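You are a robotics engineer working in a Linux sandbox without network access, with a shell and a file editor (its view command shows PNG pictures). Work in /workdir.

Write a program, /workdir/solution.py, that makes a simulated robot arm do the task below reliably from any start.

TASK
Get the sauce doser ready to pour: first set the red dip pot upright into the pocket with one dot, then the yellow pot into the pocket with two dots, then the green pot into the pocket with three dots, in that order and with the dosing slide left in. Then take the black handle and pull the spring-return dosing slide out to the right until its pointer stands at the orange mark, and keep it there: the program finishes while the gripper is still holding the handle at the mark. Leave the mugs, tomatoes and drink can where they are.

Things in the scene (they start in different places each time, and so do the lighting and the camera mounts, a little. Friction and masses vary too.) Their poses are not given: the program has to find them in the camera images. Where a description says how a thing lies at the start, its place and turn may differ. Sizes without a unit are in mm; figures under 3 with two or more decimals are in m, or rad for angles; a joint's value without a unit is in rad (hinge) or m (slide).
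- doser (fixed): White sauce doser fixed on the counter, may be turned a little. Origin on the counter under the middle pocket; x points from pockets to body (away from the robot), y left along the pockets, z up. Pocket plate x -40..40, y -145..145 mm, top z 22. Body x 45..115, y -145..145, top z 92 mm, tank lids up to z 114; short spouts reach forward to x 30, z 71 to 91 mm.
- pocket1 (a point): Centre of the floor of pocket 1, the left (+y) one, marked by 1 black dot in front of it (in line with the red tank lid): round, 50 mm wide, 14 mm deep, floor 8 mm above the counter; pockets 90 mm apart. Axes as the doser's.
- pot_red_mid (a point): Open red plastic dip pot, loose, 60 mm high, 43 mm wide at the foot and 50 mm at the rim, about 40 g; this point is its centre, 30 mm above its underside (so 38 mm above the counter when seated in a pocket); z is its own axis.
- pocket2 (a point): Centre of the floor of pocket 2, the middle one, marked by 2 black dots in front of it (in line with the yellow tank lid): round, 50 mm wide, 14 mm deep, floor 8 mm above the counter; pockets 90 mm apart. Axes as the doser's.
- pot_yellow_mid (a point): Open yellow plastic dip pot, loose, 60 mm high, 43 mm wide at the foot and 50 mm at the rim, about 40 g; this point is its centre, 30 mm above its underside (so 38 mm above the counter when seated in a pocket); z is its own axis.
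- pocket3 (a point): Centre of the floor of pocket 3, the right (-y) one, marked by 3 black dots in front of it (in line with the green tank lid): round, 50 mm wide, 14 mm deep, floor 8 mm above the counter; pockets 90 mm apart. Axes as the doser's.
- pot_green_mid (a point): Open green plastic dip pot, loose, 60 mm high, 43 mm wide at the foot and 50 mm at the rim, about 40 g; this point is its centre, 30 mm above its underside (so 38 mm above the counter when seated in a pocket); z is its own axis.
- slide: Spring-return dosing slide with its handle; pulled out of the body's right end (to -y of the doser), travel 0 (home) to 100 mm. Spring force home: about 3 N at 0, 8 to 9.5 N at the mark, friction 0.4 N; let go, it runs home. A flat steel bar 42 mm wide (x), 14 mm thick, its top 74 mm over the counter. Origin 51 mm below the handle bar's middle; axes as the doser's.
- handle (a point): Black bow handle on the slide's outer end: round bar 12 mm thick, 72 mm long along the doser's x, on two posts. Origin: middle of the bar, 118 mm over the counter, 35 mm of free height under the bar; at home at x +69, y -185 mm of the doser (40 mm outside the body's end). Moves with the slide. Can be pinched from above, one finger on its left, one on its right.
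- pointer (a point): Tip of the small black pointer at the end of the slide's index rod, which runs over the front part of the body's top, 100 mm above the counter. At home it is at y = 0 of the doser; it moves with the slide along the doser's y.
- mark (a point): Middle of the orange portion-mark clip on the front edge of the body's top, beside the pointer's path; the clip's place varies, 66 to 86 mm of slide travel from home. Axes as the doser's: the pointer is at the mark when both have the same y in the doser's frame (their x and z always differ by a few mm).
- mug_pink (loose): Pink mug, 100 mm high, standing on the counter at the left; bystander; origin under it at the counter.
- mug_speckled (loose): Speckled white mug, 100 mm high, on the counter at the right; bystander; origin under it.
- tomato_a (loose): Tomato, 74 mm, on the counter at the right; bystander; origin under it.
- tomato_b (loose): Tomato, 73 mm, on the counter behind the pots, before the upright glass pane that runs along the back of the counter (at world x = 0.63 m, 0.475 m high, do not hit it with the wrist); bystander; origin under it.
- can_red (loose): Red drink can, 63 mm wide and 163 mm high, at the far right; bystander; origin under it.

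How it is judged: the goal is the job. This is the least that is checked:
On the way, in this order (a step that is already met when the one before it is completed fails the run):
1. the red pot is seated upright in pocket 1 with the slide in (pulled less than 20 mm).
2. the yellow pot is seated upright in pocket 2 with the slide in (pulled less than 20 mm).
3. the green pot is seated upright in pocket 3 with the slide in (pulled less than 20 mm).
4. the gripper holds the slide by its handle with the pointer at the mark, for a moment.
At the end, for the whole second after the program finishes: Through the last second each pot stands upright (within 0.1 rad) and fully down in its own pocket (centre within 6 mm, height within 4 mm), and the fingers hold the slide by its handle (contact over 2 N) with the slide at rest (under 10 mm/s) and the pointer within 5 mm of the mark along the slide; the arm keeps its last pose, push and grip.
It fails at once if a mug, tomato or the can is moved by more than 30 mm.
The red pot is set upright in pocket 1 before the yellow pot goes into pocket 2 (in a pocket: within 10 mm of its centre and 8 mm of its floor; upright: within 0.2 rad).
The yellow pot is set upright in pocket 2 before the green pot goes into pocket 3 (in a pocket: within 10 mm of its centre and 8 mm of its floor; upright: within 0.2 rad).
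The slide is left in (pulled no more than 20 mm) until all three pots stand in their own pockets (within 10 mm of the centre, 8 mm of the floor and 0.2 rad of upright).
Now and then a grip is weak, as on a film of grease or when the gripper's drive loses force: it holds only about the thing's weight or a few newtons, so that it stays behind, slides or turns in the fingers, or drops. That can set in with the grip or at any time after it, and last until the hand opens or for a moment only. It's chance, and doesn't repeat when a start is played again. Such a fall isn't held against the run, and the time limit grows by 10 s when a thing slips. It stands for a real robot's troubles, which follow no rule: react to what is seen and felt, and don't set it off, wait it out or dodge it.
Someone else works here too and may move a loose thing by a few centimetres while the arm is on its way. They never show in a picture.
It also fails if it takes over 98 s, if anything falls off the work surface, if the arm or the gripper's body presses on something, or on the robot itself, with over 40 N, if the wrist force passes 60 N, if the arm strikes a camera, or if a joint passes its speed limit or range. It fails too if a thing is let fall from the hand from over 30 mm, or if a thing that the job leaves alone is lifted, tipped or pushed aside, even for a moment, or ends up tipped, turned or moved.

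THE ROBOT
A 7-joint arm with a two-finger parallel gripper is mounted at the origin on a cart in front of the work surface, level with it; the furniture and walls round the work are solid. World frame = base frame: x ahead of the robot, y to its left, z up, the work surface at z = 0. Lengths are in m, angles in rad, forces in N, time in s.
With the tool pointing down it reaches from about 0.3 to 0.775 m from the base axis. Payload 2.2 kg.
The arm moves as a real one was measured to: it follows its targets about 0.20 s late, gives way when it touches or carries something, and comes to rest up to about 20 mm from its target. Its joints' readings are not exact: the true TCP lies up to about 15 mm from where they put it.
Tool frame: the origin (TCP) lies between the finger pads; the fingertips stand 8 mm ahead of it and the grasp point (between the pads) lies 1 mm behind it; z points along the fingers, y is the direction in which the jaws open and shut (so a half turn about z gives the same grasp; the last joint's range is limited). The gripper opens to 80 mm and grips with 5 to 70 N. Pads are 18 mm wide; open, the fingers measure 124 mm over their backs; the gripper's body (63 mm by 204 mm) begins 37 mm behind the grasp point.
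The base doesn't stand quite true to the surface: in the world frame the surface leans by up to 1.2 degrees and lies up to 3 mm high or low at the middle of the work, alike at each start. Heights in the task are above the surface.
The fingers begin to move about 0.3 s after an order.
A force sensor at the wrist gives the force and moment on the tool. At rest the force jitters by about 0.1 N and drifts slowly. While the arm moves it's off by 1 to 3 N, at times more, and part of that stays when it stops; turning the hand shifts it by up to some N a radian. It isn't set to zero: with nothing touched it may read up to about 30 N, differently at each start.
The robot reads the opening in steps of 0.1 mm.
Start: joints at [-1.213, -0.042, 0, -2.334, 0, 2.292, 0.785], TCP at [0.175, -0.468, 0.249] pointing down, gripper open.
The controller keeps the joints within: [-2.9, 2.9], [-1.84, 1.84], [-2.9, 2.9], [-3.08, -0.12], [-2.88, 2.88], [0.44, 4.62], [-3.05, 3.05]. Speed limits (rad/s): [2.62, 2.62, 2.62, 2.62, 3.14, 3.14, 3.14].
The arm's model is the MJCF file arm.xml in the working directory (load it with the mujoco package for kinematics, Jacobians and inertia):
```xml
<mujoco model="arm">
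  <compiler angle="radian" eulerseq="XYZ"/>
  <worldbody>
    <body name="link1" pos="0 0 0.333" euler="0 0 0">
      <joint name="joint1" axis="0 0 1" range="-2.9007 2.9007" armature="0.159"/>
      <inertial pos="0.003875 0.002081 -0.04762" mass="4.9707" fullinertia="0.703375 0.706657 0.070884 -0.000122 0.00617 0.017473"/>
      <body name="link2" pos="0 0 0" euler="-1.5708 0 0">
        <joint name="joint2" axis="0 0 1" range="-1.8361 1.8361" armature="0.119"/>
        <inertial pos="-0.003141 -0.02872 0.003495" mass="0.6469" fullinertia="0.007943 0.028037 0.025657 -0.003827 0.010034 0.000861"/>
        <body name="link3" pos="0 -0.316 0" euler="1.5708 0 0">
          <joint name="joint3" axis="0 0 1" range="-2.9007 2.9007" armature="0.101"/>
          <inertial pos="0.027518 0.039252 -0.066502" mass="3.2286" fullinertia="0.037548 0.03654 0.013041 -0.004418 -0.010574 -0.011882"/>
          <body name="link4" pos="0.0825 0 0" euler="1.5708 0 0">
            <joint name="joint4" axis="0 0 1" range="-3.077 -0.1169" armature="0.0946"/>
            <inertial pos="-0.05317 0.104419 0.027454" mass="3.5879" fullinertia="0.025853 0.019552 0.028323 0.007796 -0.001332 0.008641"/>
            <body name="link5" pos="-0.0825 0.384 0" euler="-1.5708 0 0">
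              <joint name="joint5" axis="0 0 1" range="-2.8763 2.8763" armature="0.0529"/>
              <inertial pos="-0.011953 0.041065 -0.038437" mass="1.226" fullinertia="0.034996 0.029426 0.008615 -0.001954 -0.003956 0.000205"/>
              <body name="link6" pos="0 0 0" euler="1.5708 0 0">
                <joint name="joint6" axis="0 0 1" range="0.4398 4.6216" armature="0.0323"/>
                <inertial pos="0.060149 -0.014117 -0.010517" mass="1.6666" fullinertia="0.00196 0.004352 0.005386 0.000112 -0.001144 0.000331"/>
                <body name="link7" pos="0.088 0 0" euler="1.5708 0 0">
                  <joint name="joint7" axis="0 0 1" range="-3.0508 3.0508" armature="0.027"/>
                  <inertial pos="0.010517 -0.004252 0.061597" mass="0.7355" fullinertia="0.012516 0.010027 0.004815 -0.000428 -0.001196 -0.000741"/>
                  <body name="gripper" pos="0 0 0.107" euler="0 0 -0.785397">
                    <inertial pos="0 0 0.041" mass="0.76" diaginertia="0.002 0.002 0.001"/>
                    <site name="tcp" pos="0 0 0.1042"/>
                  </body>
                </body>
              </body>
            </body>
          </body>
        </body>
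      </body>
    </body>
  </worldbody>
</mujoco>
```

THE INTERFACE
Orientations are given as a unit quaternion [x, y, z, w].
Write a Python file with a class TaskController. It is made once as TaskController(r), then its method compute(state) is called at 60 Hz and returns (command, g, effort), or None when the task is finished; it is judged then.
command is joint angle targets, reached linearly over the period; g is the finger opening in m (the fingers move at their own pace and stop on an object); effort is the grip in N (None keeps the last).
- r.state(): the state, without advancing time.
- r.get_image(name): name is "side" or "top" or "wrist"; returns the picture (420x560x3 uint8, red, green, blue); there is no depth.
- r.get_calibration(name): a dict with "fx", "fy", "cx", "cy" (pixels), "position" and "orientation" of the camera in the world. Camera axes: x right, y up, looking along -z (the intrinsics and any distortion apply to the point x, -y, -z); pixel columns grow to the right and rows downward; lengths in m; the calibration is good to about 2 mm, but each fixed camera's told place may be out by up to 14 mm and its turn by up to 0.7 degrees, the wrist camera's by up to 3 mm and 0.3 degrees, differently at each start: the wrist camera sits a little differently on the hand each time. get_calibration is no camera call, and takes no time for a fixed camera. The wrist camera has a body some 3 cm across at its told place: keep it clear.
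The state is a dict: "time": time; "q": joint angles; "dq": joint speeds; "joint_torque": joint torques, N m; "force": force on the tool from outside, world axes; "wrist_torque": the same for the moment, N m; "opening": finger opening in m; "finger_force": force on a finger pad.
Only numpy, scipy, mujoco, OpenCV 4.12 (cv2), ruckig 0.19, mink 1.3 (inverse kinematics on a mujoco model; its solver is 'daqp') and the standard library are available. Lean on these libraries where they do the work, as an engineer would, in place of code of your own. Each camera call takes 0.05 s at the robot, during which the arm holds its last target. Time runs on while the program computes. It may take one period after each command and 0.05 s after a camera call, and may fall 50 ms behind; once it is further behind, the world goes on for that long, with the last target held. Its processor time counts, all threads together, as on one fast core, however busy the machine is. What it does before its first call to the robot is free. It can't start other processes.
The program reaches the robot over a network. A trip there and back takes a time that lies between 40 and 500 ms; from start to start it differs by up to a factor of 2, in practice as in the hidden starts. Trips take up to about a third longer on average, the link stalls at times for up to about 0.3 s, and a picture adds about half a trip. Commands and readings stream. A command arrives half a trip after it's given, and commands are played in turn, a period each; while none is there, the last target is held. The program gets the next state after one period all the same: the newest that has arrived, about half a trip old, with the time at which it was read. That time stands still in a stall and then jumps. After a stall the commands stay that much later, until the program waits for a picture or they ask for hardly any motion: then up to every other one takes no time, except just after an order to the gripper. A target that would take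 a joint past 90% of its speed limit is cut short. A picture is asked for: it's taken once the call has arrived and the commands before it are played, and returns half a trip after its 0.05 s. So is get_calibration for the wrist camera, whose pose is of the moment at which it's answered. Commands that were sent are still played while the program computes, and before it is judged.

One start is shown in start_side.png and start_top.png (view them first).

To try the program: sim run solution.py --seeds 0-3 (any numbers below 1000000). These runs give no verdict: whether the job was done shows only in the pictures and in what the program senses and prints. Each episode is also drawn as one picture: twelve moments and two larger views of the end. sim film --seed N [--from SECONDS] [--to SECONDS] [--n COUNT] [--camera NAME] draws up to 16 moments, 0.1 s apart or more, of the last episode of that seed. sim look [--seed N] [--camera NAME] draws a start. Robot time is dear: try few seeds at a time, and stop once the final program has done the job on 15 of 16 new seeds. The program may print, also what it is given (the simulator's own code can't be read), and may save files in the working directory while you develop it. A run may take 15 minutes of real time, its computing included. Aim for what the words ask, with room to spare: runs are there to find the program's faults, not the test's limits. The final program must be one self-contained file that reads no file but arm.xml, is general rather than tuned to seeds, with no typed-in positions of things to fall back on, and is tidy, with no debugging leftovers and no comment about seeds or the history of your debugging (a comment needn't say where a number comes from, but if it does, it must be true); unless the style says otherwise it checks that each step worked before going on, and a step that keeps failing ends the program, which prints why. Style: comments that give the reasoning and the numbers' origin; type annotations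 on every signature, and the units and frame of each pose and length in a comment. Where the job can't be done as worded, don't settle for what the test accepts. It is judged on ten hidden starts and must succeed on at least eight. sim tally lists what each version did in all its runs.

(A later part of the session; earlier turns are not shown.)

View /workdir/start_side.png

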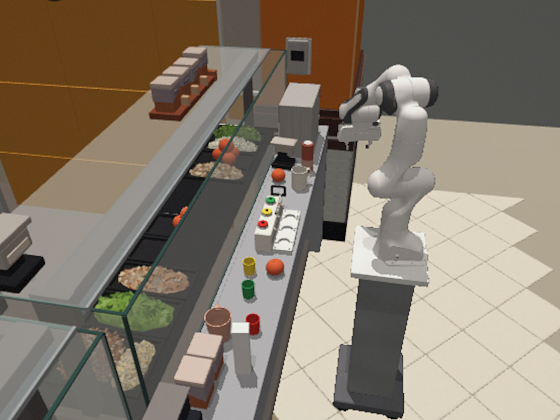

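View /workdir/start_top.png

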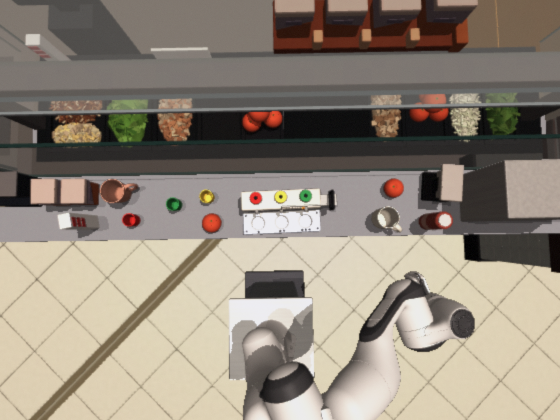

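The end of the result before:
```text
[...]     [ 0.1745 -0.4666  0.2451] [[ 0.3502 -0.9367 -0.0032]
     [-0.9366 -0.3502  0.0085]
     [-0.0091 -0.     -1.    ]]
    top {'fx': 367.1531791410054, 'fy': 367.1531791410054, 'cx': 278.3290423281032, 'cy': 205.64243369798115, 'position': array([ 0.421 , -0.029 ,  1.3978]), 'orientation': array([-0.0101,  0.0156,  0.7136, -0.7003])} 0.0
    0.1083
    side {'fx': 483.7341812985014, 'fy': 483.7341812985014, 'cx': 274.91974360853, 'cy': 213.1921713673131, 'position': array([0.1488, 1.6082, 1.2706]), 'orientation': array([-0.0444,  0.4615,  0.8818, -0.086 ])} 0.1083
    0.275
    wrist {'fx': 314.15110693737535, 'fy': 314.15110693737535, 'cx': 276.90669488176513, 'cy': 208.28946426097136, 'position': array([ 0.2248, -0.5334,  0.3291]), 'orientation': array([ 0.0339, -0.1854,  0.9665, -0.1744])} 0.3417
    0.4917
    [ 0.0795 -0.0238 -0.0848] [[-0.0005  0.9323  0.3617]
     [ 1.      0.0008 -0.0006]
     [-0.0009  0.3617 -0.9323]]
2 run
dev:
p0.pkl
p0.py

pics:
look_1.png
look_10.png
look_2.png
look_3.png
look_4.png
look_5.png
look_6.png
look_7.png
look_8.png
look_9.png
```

```bash
cd /workdir; cat > dev/p1.py <<'E'
import numpy as np, mujoco, cv2, pickle, time, mink
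from scipy.spatial.transform import Rotation as R
m=mujoco.MjModel.from_xml_path('arm.xml'); d=mujoco.MjData(m)
def fk(q):
    d.qpos[:]=q; mujoco.mj_kinematics(m,d); mujoco.mj_comPos(m,d)
    return d.site_xpos[0].copy(), d.site_xmat[0].reshape(3,3).copy()
def ik(q,p,yaw):
    Rt=R.from_euler('z',yaw).as_matrix()@np.diag([1,-1,-1.]); q=q.copy()
    for i in range(20):
        pp,RR=fk(q); e=np.r_[p-pp,R.from_matrix(Rt@RR.T).as_rotvec()]
        J=np.zeros((6,7)); mujoco.mj_jacSite(m,d,J[:3],J[3:],0); J[:,2]=0
        q+=np.linalg.lstsq(J,e,rcond=1e-4)[0]
        if np.abs(e).max()<1e-5:break
    return q
class TaskController:
    def __init__(s,r):
        s.r=r; np.set_printoptions(precision=4,suppress=True); s.log=[]; s.ims=[]; s.g=s.run(); s.o=0.08
    def run(s):
        r=s.r
        top=(r.get_calibration('top'),r.get_image('top')); side=(r.get_calibration('side'),r.get_image('side'))
        q=s.st['q'].copy(); p,Rm=fk(q); yaw=np.arctan2(Rm[1,0],Rm[0,0])
        W=[(0.42,-0.15,0.25,np.pi,3.5),(0.48,-0.2,0.22,np.pi,1),(0.48,-0.08,0.2,np.pi,1),(0.48,0.0,0.2,np.pi,1),(0.44,0.0,0.15,np.pi,1),(0.445,0.0,0.15,np.pi,.5),(0.445,0.005,0.15,np.pi,.5),(0.44,0.0,0.15,np.pi,.5),(0.44,0.08,0.15,np.pi,1),(0.48,0.1,0.25,np.pi,1),(0.48,0.3,0.25,np.pi,1.3),(0.48,0.3,0.15,np.pi,1),(0.48,0.42,0.15,np.pi,1),(0.48,0.42,0.15,np.pi/2,1.8),(0.48,0.0,0.2,np.pi/2,2),(0.48,0.0,0.2,0,2)]
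        cur=np.r_[p,yaw]
        for w in W:
            t=np.array(w[:4]); n=int(w[4]*60*1.2)
            for i in range(1,n+1):
                u=i/n; u=u**3*(10-15*u+6*u*u); c=cur+(t-cur)*u
                q=ik(q,c[:3],c[3]); yield q
            cur=t
            for i in range(70): yield q
            print(t, (fk(s.st['q'])[0]-t[:3])*1000, (s.st['q']-q)*1000, s.st['force'])
            s.ims.append((s.st,r.get_image('wrist'),r.get_calibration('wrist')))
        pickle.dump((top,side,s.log,s.ims),open('dev/p1_%d.pkl'%int(abs(s.log[0][0]['force'][0])*100),'wb'))
    def compute(s,st):
        s.st=st
        q=next(s.g,None)
        if q is None: return None
        s.log.append((st,q)); return q,s.o,None
E
time sim run dev/p1.py --seeds 0-1; ls dev
```

```text
seed 0: ran (49.52 s, 0.05 s of it while the program computed)
  peaks (forces smoothed over 0.04 s; joint_speed as a share of its limit): {'wrist_N': 0.96, 'joint_speed': 0.48}
  printed:
    [ 0.42   -0.15    0.25    3.1416] [-8.3124  1.3889 -4.9914] [ -8.6333  -7.2897   5.5851 -17.8482  -0.0199  -7.4018  12.3363] [  9.3216   9.3925 -23.9188]
    [ 0.48   -0.2     0.22    3.1416] [-6.0474  5.8274 -5.169 ] [  4.2343  -4.0044   1.7042 -16.0036   0.0178  -6.8691  17.7866] [  9.4015   9.4055 -24.0467]
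    [ 0.48   -0.08    0.2     3.1416] [ 0.9774 -1.4573 -8.2985] [ -5.7553  31.1637   3.1019  21.6664   0.0105 -20.1995 -16.6776] [  9.461    9.5311 -24.0295]
    [0.48   0.     0.2    3.1416] [ 1.1318 -2.1078 -8.188 ] [ -7.5078  31.0805   3.1047  21.3563   0.0099 -20.0758 -17.7257] [  9.288    9.4245 -23.9099]
    [0.44   0.     0.15   3.1416] [-1.3698 -1.9152 -4.931 ] [ -7.5026  17.4071   3.1046  12.9888   0.0167 -21.829  -17.6497] [  9.4219   9.4566 -23.8379]
    [0.445  0.     0.15   3.1416] [-5.8445 -1.9177 -4.7263] [ -7.5042   5.1232   3.1065  -3.2355   0.0131 -15.4272 -17.6524] [  9.3028   9.1947 -23.926 ]
    [0.445  0.005  0.15   3.1416] [-5.8433 -3.466  -4.7274] [-10.8776   5.0573   3.1039  -3.3268   0.0175 -15.4039 -19.7134] [  9.6682   9.3685 -23.7824]
    [0.44   0.     0.15   3.1416] [-0.9033  1.5352 -4.7692] [  0.36    17.4073   3.1049  12.8703   0.0169 -19.3705  -8.4725] [  9.4364   9.5078 -23.8266]
    [0.44   0.08   0.15   3.1416] [-6.783  -4.4989 -4.3648] [-10.439   -0.2925   3.1016  -9.5824   0.0184 -12.9017 -19.459 ] [  9.3123   9.5231 -23.7921]
    [0.48   0.1    0.25   3.1416] [-0.8252 -3.7147 -9.6259] [-10.1595  12.1903   3.1022 -13.4143   0.0007  23.6481 -19.4897] [  9.4447   9.5784 -23.9773]
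    [0.48   0.3    0.25   3.1416] [-3.3687 -4.4266 -6.6118] [ -7.0628  -6.1775   3.5042 -27.8323   0.0271  24.0249 -17.4029] [  9.5004   9.421  -23.869 ]
    [0.48   0.3    0.15   3.1416] [-2.4477 -3.7529 -5.3517] [ -7.0572   8.7474   3.5036   2.772    0.065  -17.5147 -17.0683] [  9.4383   9.4976 -23.5513]
    [0.48   0.42   0.15   3.1416] [-3.5528 -4.8595 -5.2138] [ -5.6579  -7.0946   3.4738 -28.3344   0.0779  23.3621 -16.7565] [  9.3288   9.5611 -23.898 ]
    [0.48   0.42   0.15   1.5708] [-3.6352 -4.9297 -5.2603] [ -5.659   -7.0911   3.4767 -28.331    0.0765  22.845  -16.7405] [  4.9613   8.4944 -23.6651]
    [0.48   0.     0.2    1.5708] [ 2.8651  0.6266 -8.9926] [ 9.7121 32.2476 -8.3599 16.7892  0.0096 -1.4314 15.0506] [  4.8705   8.3414 -23.5816]
    [0.48 0.   0.2  0.  ] [ 2.7076  0.1808 -9.1277] [  8.7891  32.2468  -8.3597  16.4456   0.009   -1.4377 -14.8436] [  3.71    12.8411 -23.6846]
seed 1: ran (48.04 s, 0.1 s of it while the program computed)
  peaks (forces smoothed over 0.04 s; joint_speed as a share of its limit): {'wrist_N': 1.06, 'joint_speed': 0.48}
  printed:
    [ 0.42   -0.15    0.25    3.1416] [-8.3114  1.3902 -4.9904] [ -8.6272  -7.29     5.5817 -17.8456  -0.0166  -7.4047  12.3349] [ -0.9751 -12.2011  -5.9924]
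    [ 0.48   -0.2     0.22    3.1416] [-6.0651  5.8769 -5.1297] [  4.3078  -4.1628   1.707  -16.0886   0.0177  -6.9507  17.8388] [ -1.3939 -12.3644  -5.8305]
    [ 0.48   -0.08    0.2     3.1416] [ 0.9905 -1.2966 -8.2787] [ -5.3052  31.0758   2.9819  21.6072   0.015  -20.1971 -16.4852] [ -0.9884 -12.2795  -6.0769]
    [0.48   0.     0.2    3.1416] [ 1.1295 -2.1316 -8.1887] [ -7.4294  31.0789   2.9777  21.3535   0.0103 -20.0814 -17.758 ] [ -1.0631 -12.3723  -5.7689]
    [0.44   0.     0.15   3.1416] [-1.3876 -1.9376 -4.9467] [ -7.4287  17.4061   2.9812  12.9289   0.0134 -21.7719 -17.6832] [ -0.9368 -12.2649  -5.9147]
    [0.445  0.     0.15   3.1416] [-5.864  -1.9399 -4.743 ] [ -7.4279   5.1215   2.9804  -3.2993   0.0156 -15.3699 -17.685 ] [ -0.9248 -12.1909  -5.8851]
    [0.445  0.005  0.15   3.1416] [-5.8615 -3.4832 -4.7432] [-10.79     5.0544   2.9788  -3.3895   0.0142 -15.3443 -19.7366] [ -0.8886 -12.2444  -5.9754]
    [0.44   0.     0.15   3.1416] [-0.9004  1.5172 -4.7706] [  0.4457  17.4055   2.9793  12.8501   0.0164 -19.3112  -8.4964] [ -0.8795 -12.5029  -6.026 ]
    [0.44   0.08   0.15   3.1416] [-6.902  -3.7792 -4.3614] [ -8.6553  -0.2929   2.9779  -9.5794   0.018  -12.8763 -18.4625] [ -0.8453 -12.2384  -6.1508]
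    [0.48   0.1    0.25   3.1416] [-0.8288 -3.7351 -9.639 ] [-10.078   12.1924   2.9803 -13.4498  -0.0022  23.6826 -19.5172] [ -1.1591 -12.4105  -6.1414]
    [0.48   0.3    0.25   3.1416] [-3.4166 -4.3733 -6.6043] [ -6.9557  -6.2253   3.5231 -27.8771   0.0252  24.0278 -17.3255] [ -0.9482 -12.3463  -5.9094]
    [0.48   0.3    0.15   3.1416] [-2.2619 -3.5555 -4.9096] [ -6.955    8.4562   3.5259   3.7337   0.0615 -18.632  -17.0304] [ -1.099  -12.208   -5.8336]
    [0.48   0.42   0.15   3.1416] [-3.4591 -4.9768 -5.2093] [ -5.9346  -7.1147   3.5122 -28.3517   0.0778  23.3491 -16.9013] [ -1.2348 -12.3074  -5.7876]
    [0.48   0.42   0.15   1.5708] [-3.5415 -5.045  -5.2547] [ -5.9328  -7.1121   3.5145 -28.3478   0.0766  22.8367 -16.8845] [ 0.2782 -9.6521 -5.8285]
    [0.48   0.     0.2    1.5708] [ 2.8759  0.5961 -8.9971] [ 9.8314 32.2595 -8.5415 16.7717  0.0133 -1.3352 15.0148] [ 0.319  -9.5887 -5.6348]
    [0.48 0.   0.2  0.  ] [ 2.7181  0.1817 -9.1321] [  8.9721  32.2565  -8.5395  16.4244   0.0088  -1.3362 -14.839 ] [  3.1605 -10.7891  -6.1607]
seed 0 drawn, picture: /workdir/pics/film_4_0.png
seed 1 drawn, picture: /workdir/pics/film_4_1.png
2 run
p0.pkl
p0.py
p1.py
p1_218.pkl
p1_722.pkl

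real	0m59.040s
user	0m0.048s
sys	0m0.000s
```

```bash
cd /workdir; python -c "
import pickle,cv2,numpy as np
top,side,log,ims=pickle.load(open('dev/p1_722.pkl','rb'))
I=[i[1][:,:,::-1] for i in ims]
cv2.imwrite('/tmp/a.png',np.vstack([np.hstack([I[k] for k in r]) for r in [(0,1,2),(3,4,8),(9,10,11),(12,13,15)]]))
cv2.imwrite('/tmp/b.png',cv2.resize(I[2],None,fx=3,fy=3,interpolation=cv2.INTER_CUBIC))
"; python -c "import matplotlib; print('mpl')"
```

View /tmp/a.png

View /tmp/b.png

```text
Traceback (most recent call last):
  File "<string>", line 1, in <module>
    import matplotlib; print('mpl')
    ^^^^^^^^^^^^^^^^^
ModuleNotFoundError: No module named 'matplotlib'
```

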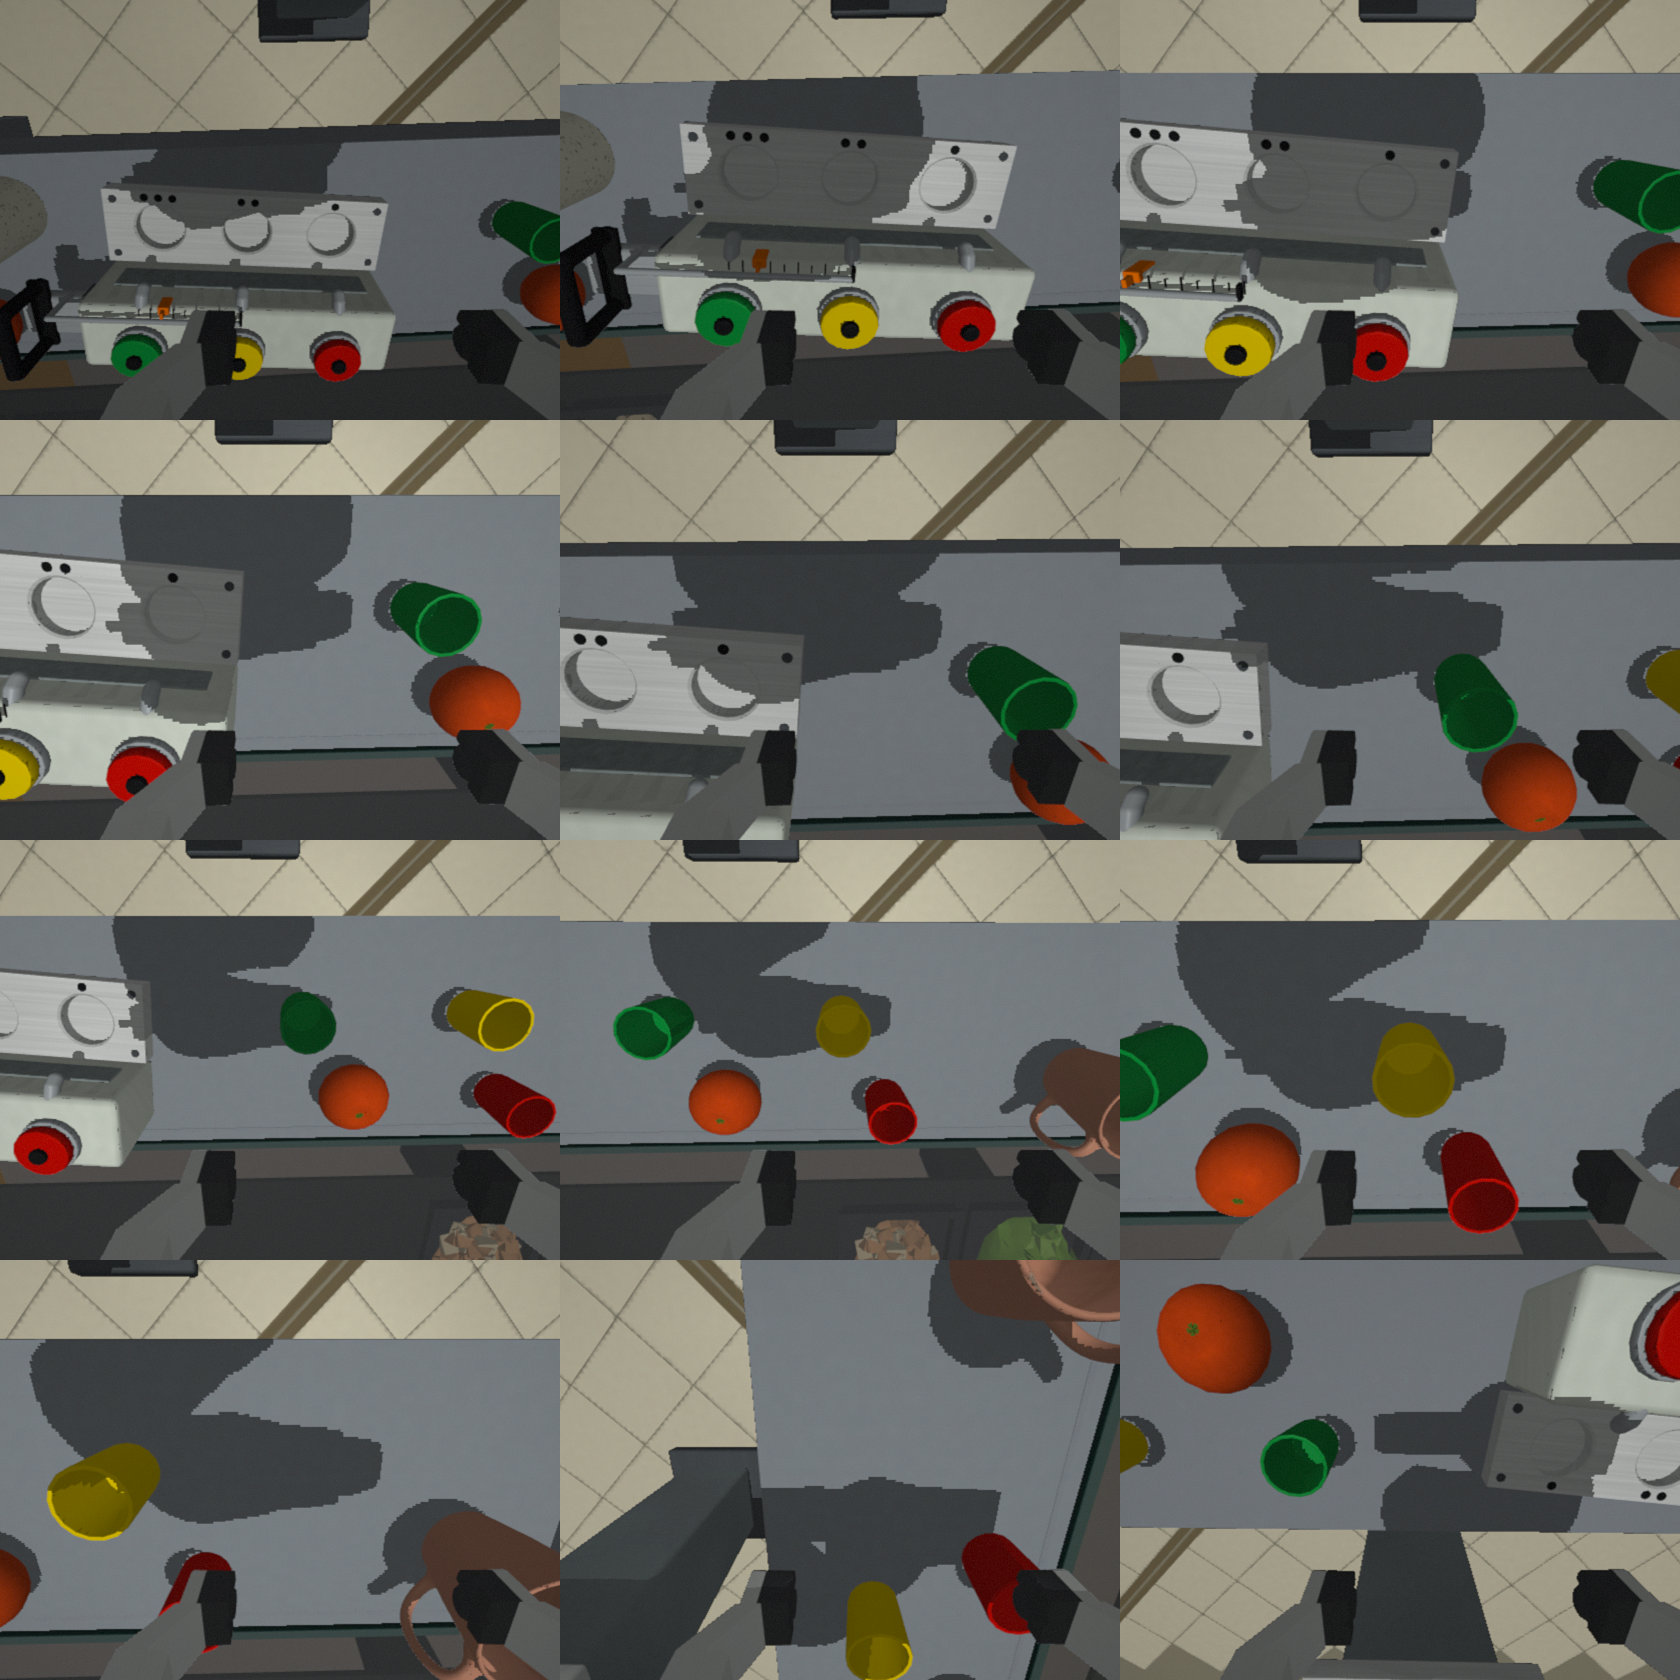

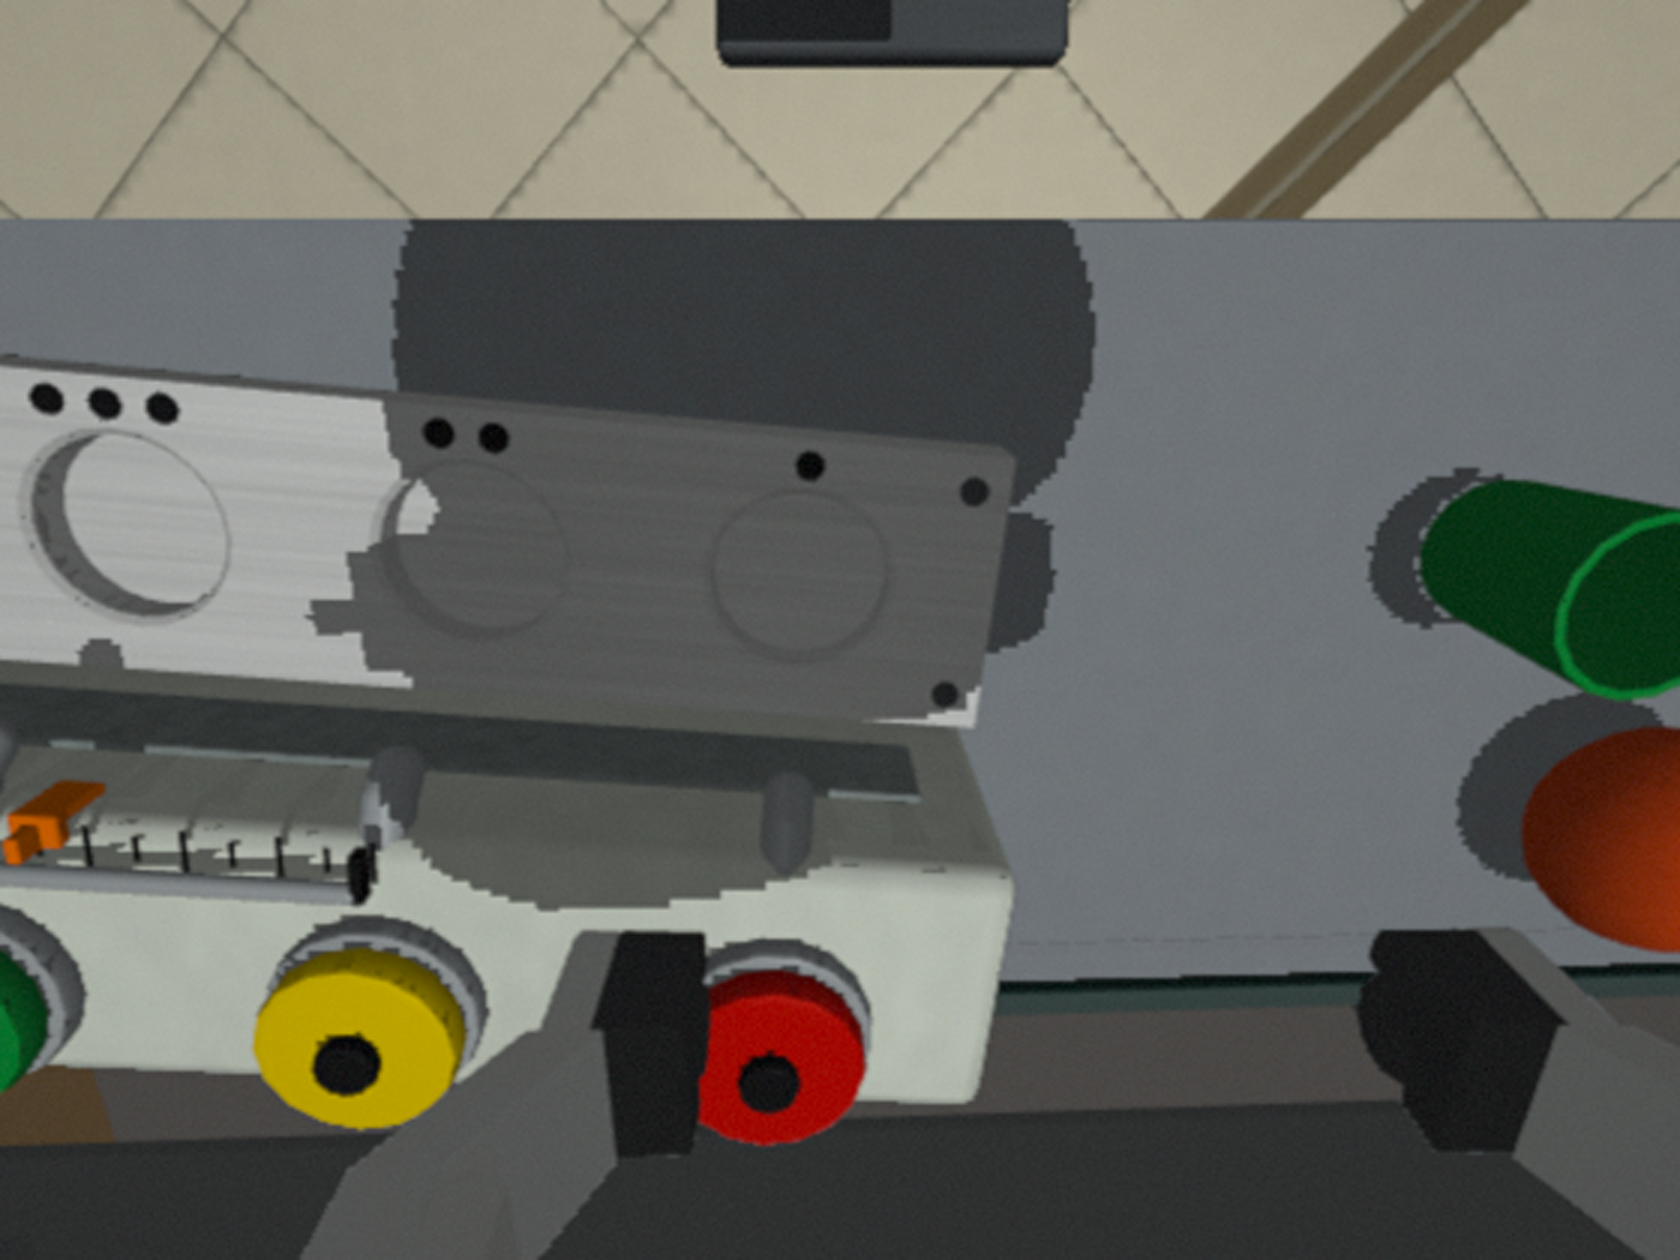

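```bash
cd /workdir; cat > dev/plot.py <<'E'
import numpy as np, cv2
COL=[(255,0,0),(0,0,255),(0,160,0),(0,0,0),(200,0,200),(0,180,180),(180,180,0)]
def plot(panels,fn,W=1600,H=220):
    out=[]
    for title,x,ys in panels:
        im=np.full((H,W,3),255,np.uint8); lo=min(np.min(y) for y in ys); hi=max(np.max(y) for y in ys)+1e-9
        X=lambda v:(v-np.min(x))/(np.ptp(x)+1e-9)*(W-20)+10; Y=lambda v:H-10-(v-lo)/(hi-lo)*(H-30)
        for t in np.arange(np.ceil(np.min(x)),np.max(x),max(1,int(np.ptp(x)/25))):
            cv2.line(im,(int(X(t)),0),(int(X(t)),H),(225,225,225)); cv2.putText(im,'%g'%t,(int(X(t)),H-2),0,.35,(0,0,0))
        if lo<0<hi: cv2.line(im,(0,int(Y(0))),(W,int(Y(0))),(170,170,170))
        for y,c in zip(ys,COL): cv2.polylines(im,[np.c_[X(x),Y(y)].astype(np.int32)],False,c,1,cv2.LINE_AA)
        cv2.putText(im,'%s [%.4g, %.4g]'%(title,lo,hi),(5,14),0,.5,(0,0,0)); out.append(im)
    cv2.imwrite(fn,np.vstack(out))
E
cat > dev/id.py <<'E'
import pickle,numpy as np,mujoco,sys
sys.path.insert(0,'dev')
from plot import plot
np.set_printoptions(precision=3,suppress=True,linewidth=150)
m=mujoco.MjModel.from_xml_path('arm.xml'); d=mujoco.MjData(m)
top,side,log,ims=pickle.load(open('dev/p1_218.pkl','rb'))
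t=np.array([l[0]['time'] for l in log]); q=np.array([l[0]['q'] for l in log]); dq=np.array([l[0]['dq'] for l in log]); tau=np.array([l[0]['joint_torque'] for l in log]); qc=np.array([l[1] for l in log])
print(np.round(np.diff(t)[:400]*60,1))
G=[]
for a in q:
    d.qpos[:]=a; mujoco.mj_forward(m,d); G.append(d.qfrc_bias.copy())
G=np.array(G); x=np.arange(len(t))/60
plot([('j%d e(mrad), dq*100, tau*10'%(j+1),x,[np.clip((np.roll(qc,17,0)-q)[:,j]*1000,-60,60),np.clip(dq[:,j]*100,-60,60),(tau-G)[:,j]*10]) for j in range(7)],'/tmp/a.png')
E
python dev/id.py
```

View /tmp/a.png

```text
[17.   0.5  2.   1.   0.5  1.5  0.5  1.5  0.5  1.   1.   1.   1.5  0.5  1.   1.   1.   1.5  1.   1.   0.   1.   1.   1.5  1.5  0.5  1.   1.5  1.
  1.   1.   0.5  1.   1.   1.   1.   1.   1.5  1.   0.5  1.5  0.5  1.   1.   1.   1.   1.5  0.5  1.   1.   1.   1.   1.   1.   1.   1.   1.   1.5
  0.5  1.   1.   1.   1.   1.   1.   1.   1.   1.   1.   1.   1.5  0.5  0.   0.   3.   1.   1.   1.   1.5  1.   0.5  1.   0.5  1.5  1.   1.   1.
  1.   1.5  0.5  1.   1.   1.   1.   1.   1.   1.5  0.5  1.   1.   1.   1.5  0.5  1.   1.5  0.5  1.5  1.   1.   1.   0.5  1.   1.   1.5  1.   0.5
  1.   0.5  1.   1.5  1.5  1.   0.5  1.   1.   1.   1.   0.5  1.   1.5  1.   0.5  1.   1.5  1.   1.   1.   1.   1.   1.   1.   1.   1.   1.5  0.5
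  1.5  0.5  1.   1.   1.5  0.5  1.5  0.5  1.   1.5  0.5  1.   1.   0.5  1.   1.   1.   1.5  1.   1.   1.   1.5  0.5  1.5  0.5  1.   0.5  1.5  1.
  0.5  1.5  1.   1.   1.   1.   1.5  0.5  1.   1.   1.   1.   1.   1.   1.5  0.5  1.5  1.   0.   1.   1.5  1.   1.   1.   1.   1.   1.   1.   1.5
  0.5  0.5  1.5  1.5  0.5  1.5  0.5  1.   0.5  1.5  1.   1.5  0.5  1.   1.   1.   1.   1.   1.   1.   1.   1.   1.   1.   0.5  2.   1.   0.5  0.5
  1.   1.5  1.5  0.5  1.   1.5  0.5  1.   1.   1.   1.   1.   1.   1.   1.5  1.   0.5  1.   1.5  0.5  1.   1.   0.5  2.   1.   0.5  1.5  1.   0.5
  1.   1.   1.5  0.5  1.   1.   1.   1.   1.   1.5  0.5  1.   1.   1.   1.   1.   1.   1.   1.   1.5  0.5  1.   0.5  1.5  1.   0.5  1.   1.5  1.
  1.   1.   1.   1.   1.   1.5  0.   1.   1.5  1.   1.   1.   1.   1.   1.5  0.   1.   1.5  1.   1.5  0.5  1.   1.5  0.5  1.   0.5  1.5  1.   1.
  1.   1.   1.  14.5  1.   1.   0.5  1.   1.   1.5  1.   1.   1.   1.   1.   1.   1.   1.   1.   1.   0.5  2.   0.5  1.   1.   1.   1.   1.   1.
  1.5  0.5  1.   0.5  1.5  1.   1.   1.   1.   1.   1.   1.5  0.5  1.   1.   1.   1.   1.   1.   1.   1.   1.   1.   1.   1.   1.   1.   1.   1.
  1.   1.   1.   1.   1.   1.   1.   1.   1.   1.   0.5  1.5  1.5  0.5  1.   1.5  0.5  1.5  0.5  1.   1.   1.   1. ]
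```

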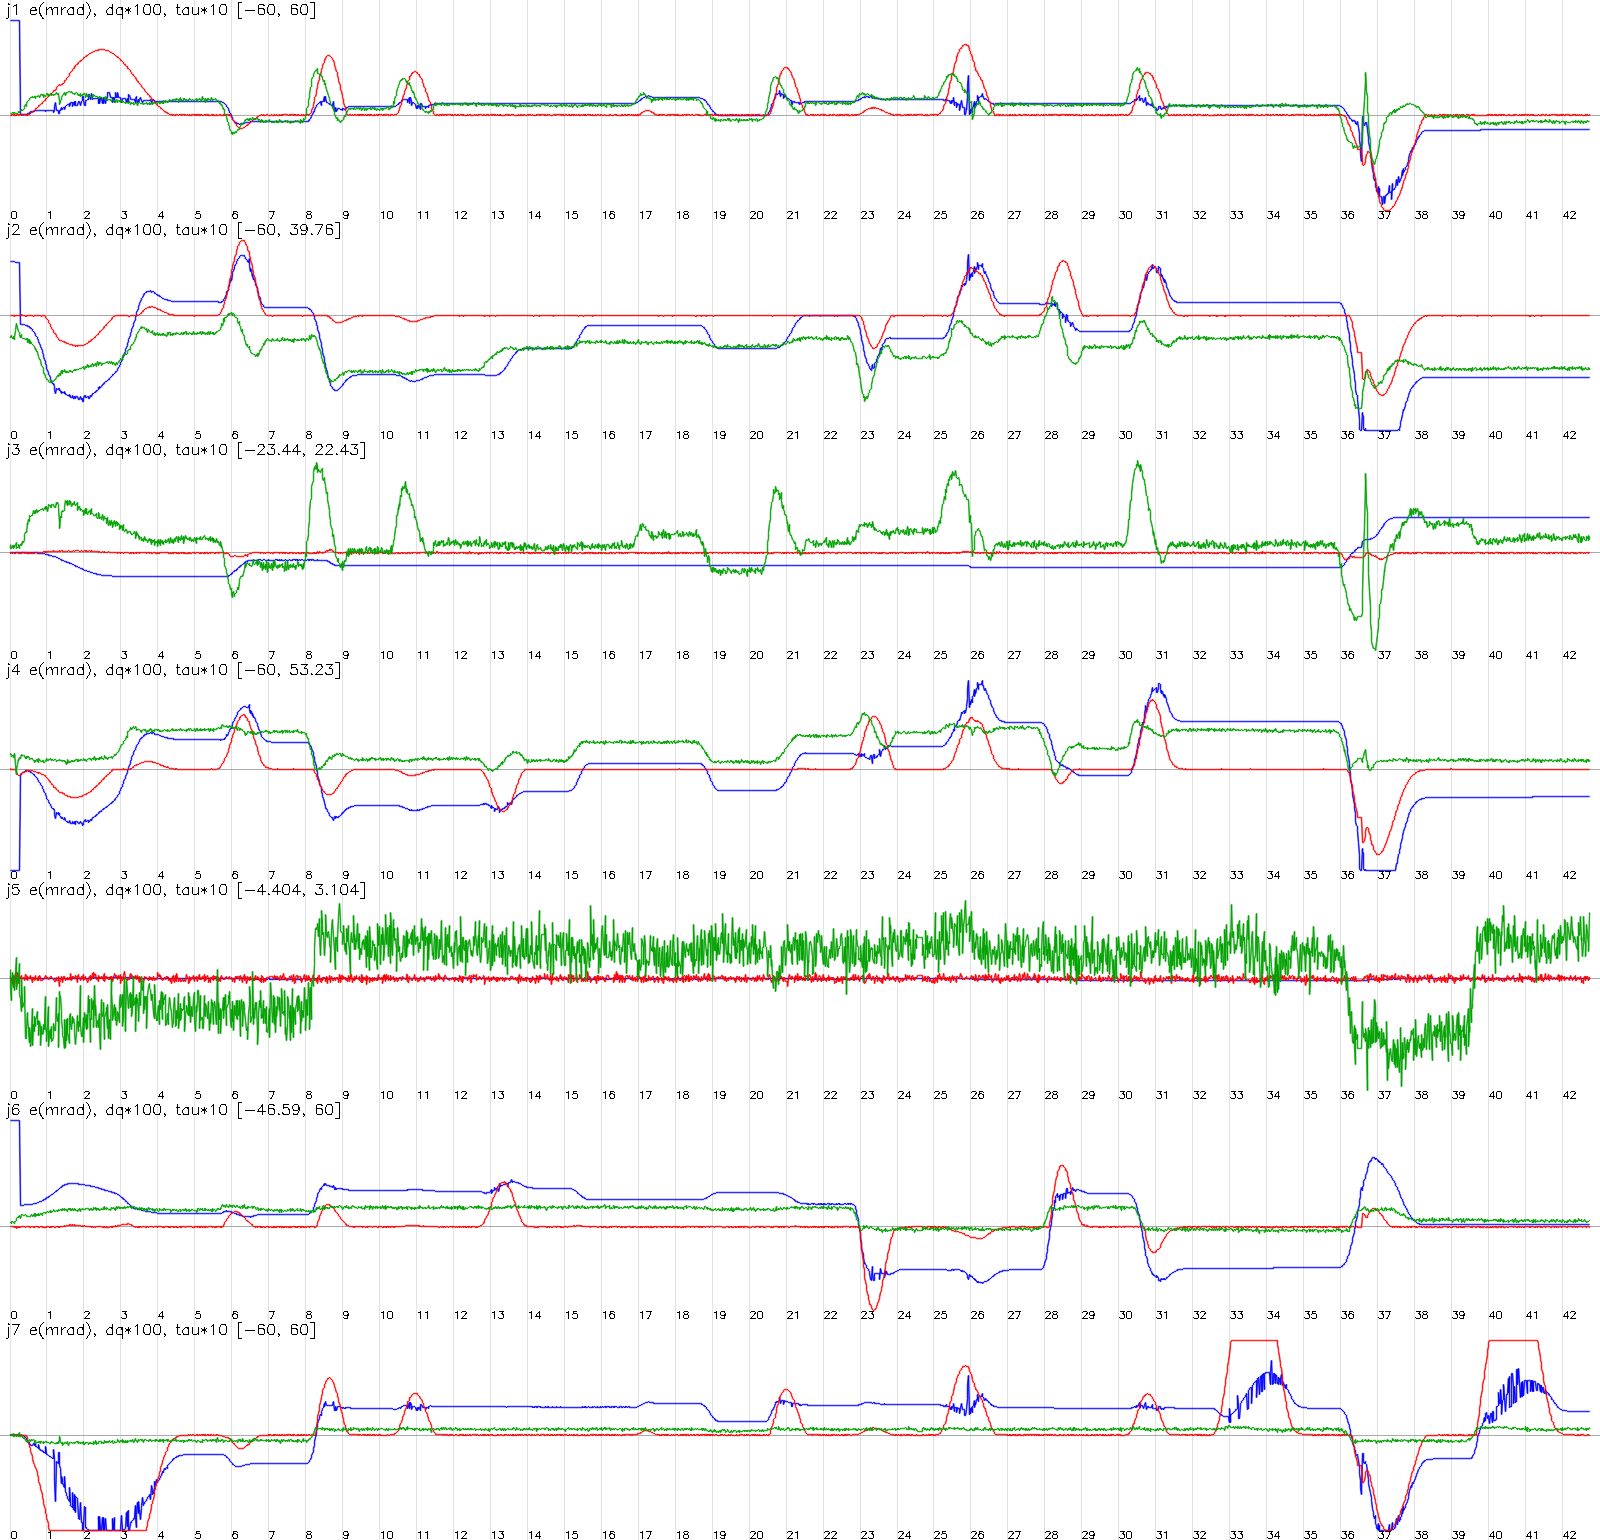

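```bash
cd /workdir; cat >> dev/id.py <<'E'
from scipy.optimize import least_squares
Js=[];Jf=[]
for a in q:
    d.qpos[:]=a; mujoco.mj_forward(m,d); J=np.zeros((6,7)); mujoco.mj_jacSite(m,d,J[:3],J[3:],0); Js.append(J.copy())
    mujoco.mj_jacBody(m,d,J[:3],J[3:],m.body('gripper').id); Jf.append(J.copy())
Js=np.array(Js);Jf=np.array(Jf)
stat=np.array([i for i in range(60,len(t)) if np.abs(qc[i]-qc[i-50]).max()<1e-7])
e=qc-q
for name,JJ in (('tcp',Js),('flange',Jf)):
    A=[];b=[]
    for i in stat:
        J=JJ[i]; A.append(np.c_[np.diag(e[i]),J[:3].T@J[:3]@e[i],J[3:].T@J[3:]@e[i],np.eye(7),Js[i][2]]); b.append(tau[i]-G[i])
    A=np.vstack(A);b=np.concatenate(b); s=np.linalg.lstsq(A,b,rcond=None)[0]; print(name,s,(A@s-b).reshape(-1,7).std(0))
    Kq=np.array([40,30,50,25,35,25,10.])
    for kx in (400,750):
      T=np.array([Kq*e[i]+JJ[i].T@(np.array([kx]*3+[15]*3)*(JJ[i]@e[i])) for i in stat])
      print(kx,(T-(tau-G)[stat]).std(0))
      print(T[np.r_[np.where(np.diff(stat)>1)[0],-1]])
E
python dev/id.py | tail -n +16
```

```text
400 [0.054 0.152 0.055 0.192 0.071 0.142 0.052]
[[ 0.84  -1.211  0.189  2.931 -0.084  1.33  -0.356]
 [-0.629 -1.572 -0.549  2.876 -0.235  1.299 -0.356]
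 [ 0.216 -2.94  -0.143  1.014  0.188  1.128  0.377]
 [ 0.506 -2.904  0.062  1.012  0.209  1.129  0.377]
 [ 0.437 -1.886 -0.006  1.044  0.195  1.222  0.375]
 [ 0.439 -1.774 -0.004  2.276  0.195  1.399  0.375]
 [ 0.853 -1.774  0.278  2.284  0.199  1.401  0.376]
 [-0.465 -1.786 -0.598  0.889  0.128  1.078  0.264]
 [ 0.591 -1.641  0.101  2.676  0.197  1.436  0.376]
 [ 0.898 -2.333  0.337  2.273  0.26  -0.085  0.382]
 [ 0.495 -1.44   0.047  2.639  0.207  0.043  0.381]
 [ 0.484 -1.983  0.056  1.716  0.19   1.304  0.371]
 [ 0.394 -1.508  0.006  2.559  0.181  0.07   0.38 ]
 [ 0.394 -1.535  0.006  2.592  0.181  0.101  0.379]
 [-0.295 -2.819  0.525  0.755 -0.168  0.356 -0.356]
 [-0.615 -2.859  0.17   0.818  0.174  0.379  0.377]]
750 [0.301 0.27  0.304 0.504 0.105 0.365 0.052]
[[ 1.07  -2.226  0.403  4.869 -0.032  2.096 -0.356]
 [-1.183 -2.809 -1.11   4.793 -0.332  2.036 -0.356]
 [ 0.405 -4.307  0.048  1.984  0.217  1.285  0.377]
 [ 0.863 -4.239  0.422  1.974  0.264  1.286  0.377]
 [ 0.733 -2.735  0.293  1.896  0.22   1.471  0.375]
 [ 0.737 -2.88   0.297  3.883  0.22   1.974  0.375]
 [ 1.378 -2.881  0.808  3.896  0.244  1.979  0.376]
 [-0.699 -2.578 -0.835  1.635  0.108  1.286  0.264]
 [ 0.974 -2.793  0.486  4.518  0.229  2.12   0.376]
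 [ 1.494 -4.029  0.925  3.942  0.376  0.334  0.382]
 [ 0.866 -2.895  0.424  4.37   0.278  0.637  0.381]
 [ 0.84  -3.19   0.433  2.993  0.232  1.731  0.371]
 [ 0.716 -3.043  0.338  4.206  0.223  0.67   0.38 ]
 [ 0.716 -3.086  0.338  4.261  0.223  0.71   0.379]
 [-0.389 -4.219  0.43   1.562 -0.181  0.418 -0.356]
 [-0.64  -4.288  0.145  1.669  0.171  0.457  0.377]]
flange [ 37.064  27.82   51.172  26.666 638.54   25.192   9.184 404.52   15.942   0.178  -0.147   0.175   0.118  -0.025   0.045  -0.014  -0.465] [0.053 0.065 0.055 0.066 0.051 0.065 0.052]
400 [0.056 0.076 0.055 0.07  0.052 0.066 0.052]
[[ 0.82  -0.886  0.182  2.361 -0.131  0.907 -0.356]
 [-0.631 -1.244 -0.545  2.302 -0.143  0.89  -0.356]
 [ 0.223 -2.968 -0.137  0.652  0.157  1.052  0.377]
 [ 0.515 -2.93   0.069  0.644  0.15   1.05   0.377]
 [ 0.443 -1.753 -0.001  0.565  0.152  1.051  0.375]
 [ 0.445 -1.461  0.     1.649  0.152  1.052  0.375]
 [ 0.861 -1.46   0.283  1.656  0.124  1.053  0.376]
 [-0.465 -1.679 -0.598  0.468  0.162  0.938  0.264]
 [ 0.598 -1.265  0.104  2.009  0.142  1.029  0.376]
 [ 0.896 -2.265  0.343  2.179  0.154 -0.162  0.382]
 [ 0.505 -1.218  0.047  2.447  0.147 -0.168  0.381]
 [ 0.515 -1.76   0.064  1.221  0.141  1.045  0.371]
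 [ 0.438 -1.267  0.019  2.339  0.14  -0.169  0.38 ]
 [ 0.438 -1.288  0.019  2.361  0.139 -0.145  0.379]
 [-0.305 -2.921  0.515  0.636 -0.153  0.404 -0.356]
 [-0.625 -2.954  0.16   0.687  0.178  0.419  0.377]]
750 [0.314 0.348 0.309 0.395 0.053 0.139 0.052]
[[ 1.033 -1.617  0.391  3.801 -0.121  1.302 -0.356]
 [-1.188 -2.194 -1.101  3.717 -0.159  1.27  -0.356]
 [ 0.418 -4.36   0.058  1.306  0.16   1.141  0.377]
 [ 0.879 -4.287  0.434  1.284  0.154  1.138  0.377]
 [ 0.745 -2.486  0.302  0.998  0.14   1.15   0.375]
 [ 0.748 -2.293  0.304  2.708  0.14   1.324  0.375]
 [ 1.394 -2.293  0.818  2.719  0.102  1.326  0.376]
 [-0.701 -2.377 -0.834  0.845  0.171  1.022  0.264]
 [ 0.985 -2.089  0.493  3.266  0.126  1.357  0.376]
 [ 1.49  -3.902  0.937  3.765  0.176  0.188  0.382]
 [ 0.886 -2.478  0.423  4.009  0.165  0.242  0.381]
 [ 0.898 -2.772  0.447  2.065  0.142  1.245  0.371]
 [ 0.797 -2.591  0.362  3.793  0.145  0.221  0.38 ]
 [ 0.797 -2.622  0.362  3.827  0.145  0.249  0.379]
 [-0.408 -4.409  0.411  1.338 -0.153  0.507 -0.356]
 [-0.658 -4.466  0.127  1.423  0.178  0.53   0.377]]
```

```bash
cd /workdir; cat > dev/id2.py <<'E'
import pickle,numpy as np,mujoco,sys
from scipy.signal import savgol_filter
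np.set_printoptions(precision=3,suppress=True,linewidth=170)
m=mujoco.MjModel.from_xml_path('arm.xml'); d=mujoco.MjData(m)
def load(fn):
    log=pickle.load(open(fn,'rb')); log=log[2] if isinstance(log,tuple) else log['log']
    t=np.array([l[0]['time'] for l in log]); q=np.array([l[0]['q'] for l in log]); dq=np.array([l[0]['dq'] for l in log]); tau=np.array([l[0]['joint_torque'] for l in log]); qc=np.array([l[1] for l in log])
    return t,q,dq,tau,qc
A=[];b=[];jj=[]
for fn in sys.argv[1:]:
    t,q,dq,tau,qc=load(fn)
    tu,ix=np.unique(t,return_index=True); T=np.arange(tu[0],tu[-1],1/60)
    f=lambda a:np.array([np.interp(T,tu,a[ix,j]) for j in range(7)]).T
    q,dq,tau=f(q),f(dq),f(tau); ddq=savgol_filter(dq,9,2,deriv=1,delta=1/60,axis=0); tau=savgol_filter(tau,9,2,axis=0)
    for i in range(5,len(T)-5):
        d.qpos[:]=q[i]; d.qvel[:]=dq[i]; mujoco.mj_forward(m,d); M=np.zeros(7); mujoco.mj_mulM(m,d,M,ddq[i]); r=tau[i]-d.qfrc_bias-M
        J=np.zeros((6,7)); mujoco.mj_jacBody(m,d,J[:3],J[3:],m.body('gripper').id); Rg=d.xmat[-1].reshape(3,3)
        com=np.array([J[3:].T@np.cross(Rg[:,k],[0,0,1]) for k in range(3)]).T
        for j in range(7):
            if np.abs(dq[i-4:i+5,j]).min()>0.006 and np.abs(ddq[i]).max()<1.5:
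                I=np.eye(7)[j]; s=np.sign(dq[i,j])
                A.append(np.r_[I*s,I*dq[i,j],I,J[2,j],com[j],I*s*abs(d.qfrc_bias[j])*(j in(1,3))]); b.append(r[j]); jj.append(j)
A=np.array(A);b=np.array(b);jj=np.array(jj)
for cols in (list(range(32)),list(range(25)),list(range(22)),list(range(14))+[21,22,23,24],list(range(21))):
    s=np.zeros(32); s[cols]=np.linalg.lstsq(A[:,cols],b,rcond=1e-6)[0]; r=A@s-b
    print('F',s[:7],'\nV',s[7:14],'\nB',s[14:21],'\nload',s[21:25],s[25:],'\nres',np.array([r[jj==j].std() if (jj==j).any() else 0 for j in range(7)]),np.bincount(jj),'\n')
# damping and delay of the controller
t,q,dq,tau,qc=load(sys.argv[1])
Kq=np.array([40,30,50,25,35,25,10.])
for lag in range(4,16):
    A=[];b=[]
    for i in range(480,1400):
        d.qpos[:]=q[i]; d.qvel[:]=dq[i]; mujoco.mj_forward(m,d); J=np.zeros((6,7)); mujoco.mj_jacBody(m,d,J[:3],J[3:],m.body('gripper').id)
        e=qc[i-lag]-q[i]; b.append(Kq*e+J.T@(np.array([400]*3+[15]*3)*(J@e))-(tau[i]-d.qfrc_bias)); A.append(np.c_[np.diag(dq[i]),J[:3].T@J[:3]@dq[i],J[3:].T@J[3:]@dq[i]])
    A=np.vstack(A);b=np.concatenate(b); s=np.linalg.lstsq(A,b,rcond=None)[0]; print(lag,s,(A@s-b).std())
E
python dev/id2.py dev/p1_218.pkl dev/p1_722.pkl
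```

```bash
cd /workdir; mkdir -p dev/tops; time (for s in $(seq 100 179); do f=$(sim look --seed $s --camera top | awk '{print $2}'); mv $f dev/tops/$s.png; done); ls dev/tops | wc -l
```

```text
F [0.793 0.658 0.337 0.713 0.    0.625 0.356] 
V [  0.306   0.099 -13.343   0.085  -0.     -0.047   0.063] 
B [ 0.29  -0.788 -0.337  0.532  0.     0.303 -0.002] 
load [ 2.399 -0.005 -0.033  2.083] [0.    0.013 0.    0.007 0.    0.    0.   ] 
res [0.119 0.094 0.104 0.051 0.    0.036 0.032] [1441 1263  128 1537    0  940 1911] 

F [0.793 0.992 0.339 0.849 0.    0.624 0.355] 
V [  0.306   0.37  -12.493   0.057  -0.     -0.024   0.064] 
B [ 0.29  -0.975 -0.339  0.696 -0.     0.364 -0.002] 
load [ 2.079  0.013 -0.077  2.685] [0. 0. 0. 0. 0. 0. 0.] 
res [0.119 0.109 0.102 0.06  0.    0.036 0.032] [1441 1263  128 1537    0  940 1911] 

F [ 0.793  0.975  0.336  0.867 -0.     0.595  0.356] 
V [  0.306   0.268 -13.648   0.15    0.     -0.019   0.063] 
B [ 0.29  -0.905 -0.336  0.632  0.     0.303 -0.002] 
load [2.054 0.    0.    0.   ] [0. 0. 0. 0. 0. 0. 0.] 
res [0.119 0.122 0.106 0.055 0.    0.046 0.032] [1441 1263  128 1537    0  940 1911] 

F [ 1.032  1.027  0.666  0.864 -0.     0.616  0.355] 
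V [ -0.034   0.202 -15.634   0.056  -0.     -0.104   0.065] 
B [0. 0. 0. 0. 0. 0. 0.] 
load [ 3.563 -0.087  0.017 -1.608] [0. 0. 0. 0. 0. 0. 0.] 
res [0.182 0.15  0.11  0.067 0.    0.042 0.032] [1441 1263  128 1537    0  940 1911] 

F [0.793 0.913 0.337 0.876 0.    0.591 0.356] 
V [  0.306   0.472 -13.747   0.174  -0.     -0.015   0.063] 
B [ 0.29  -1.957 -0.337  1.471  0.     0.481 -0.002] 
load [0. 0. 0. 0.] [0. 0. 0. 0. 0. 0. 0.] 
res [0.119 0.157 0.107 0.074 0.    0.046 0.032] [1441 1263  128 1537    0  940 1911] 

4 [  7.811  15.847 -66.316   9.876 -17.357   4.82    2.674  65.098  12.946] 0.32707894748209915
5 [  7.424  14.605 -51.48    9.283 -13.924   4.39    2.43   59.852  10.533] 0.26417662753578125
6 [  7.013  13.361 -37.531   8.695 -10.692   3.952   2.187  54.429   8.258] 0.2071246201864972
7 [  6.578  12.123 -24.479   8.11   -7.672   3.508   1.947  48.838   6.13 ] 0.15784440331247584
8 [  6.119  10.895 -12.327   7.532  -4.879   3.058   1.71   43.089   4.159] 0.12016912723030926
9 [ 5.637  9.684 -1.078  6.962 -2.322  2.604  1.476 37.191  2.353] 0.10058350947839963
10 [ 5.133  8.497  9.274  6.4   -0.013  2.145  1.247 31.158  0.719] 0.10313105379279607
11 [ 4.608  7.34  18.736  5.849  2.039  1.685  1.022 24.999 -0.736] 0.1215068072419334
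12 [ 4.063  6.219 27.324  5.31   3.826  1.223  0.803 18.729 -2.007] 0.14615897206509335
13 [ 3.5    5.141 35.057  4.783  5.34   0.761  0.59  12.362 -3.088] 0.17148919862466463
14 [ 2.919  4.111 41.964  4.27   6.577  0.301  0.383  5.91  -3.975] 0.19496661659535927
15 [ 2.322  3.136 48.078  3.771  7.531 -0.158  0.184 -0.61  -4.664] 0.21547801981521167
```

```text
80

real	6m11.592s
user	0m2.986s
sys	0m1.198s
```

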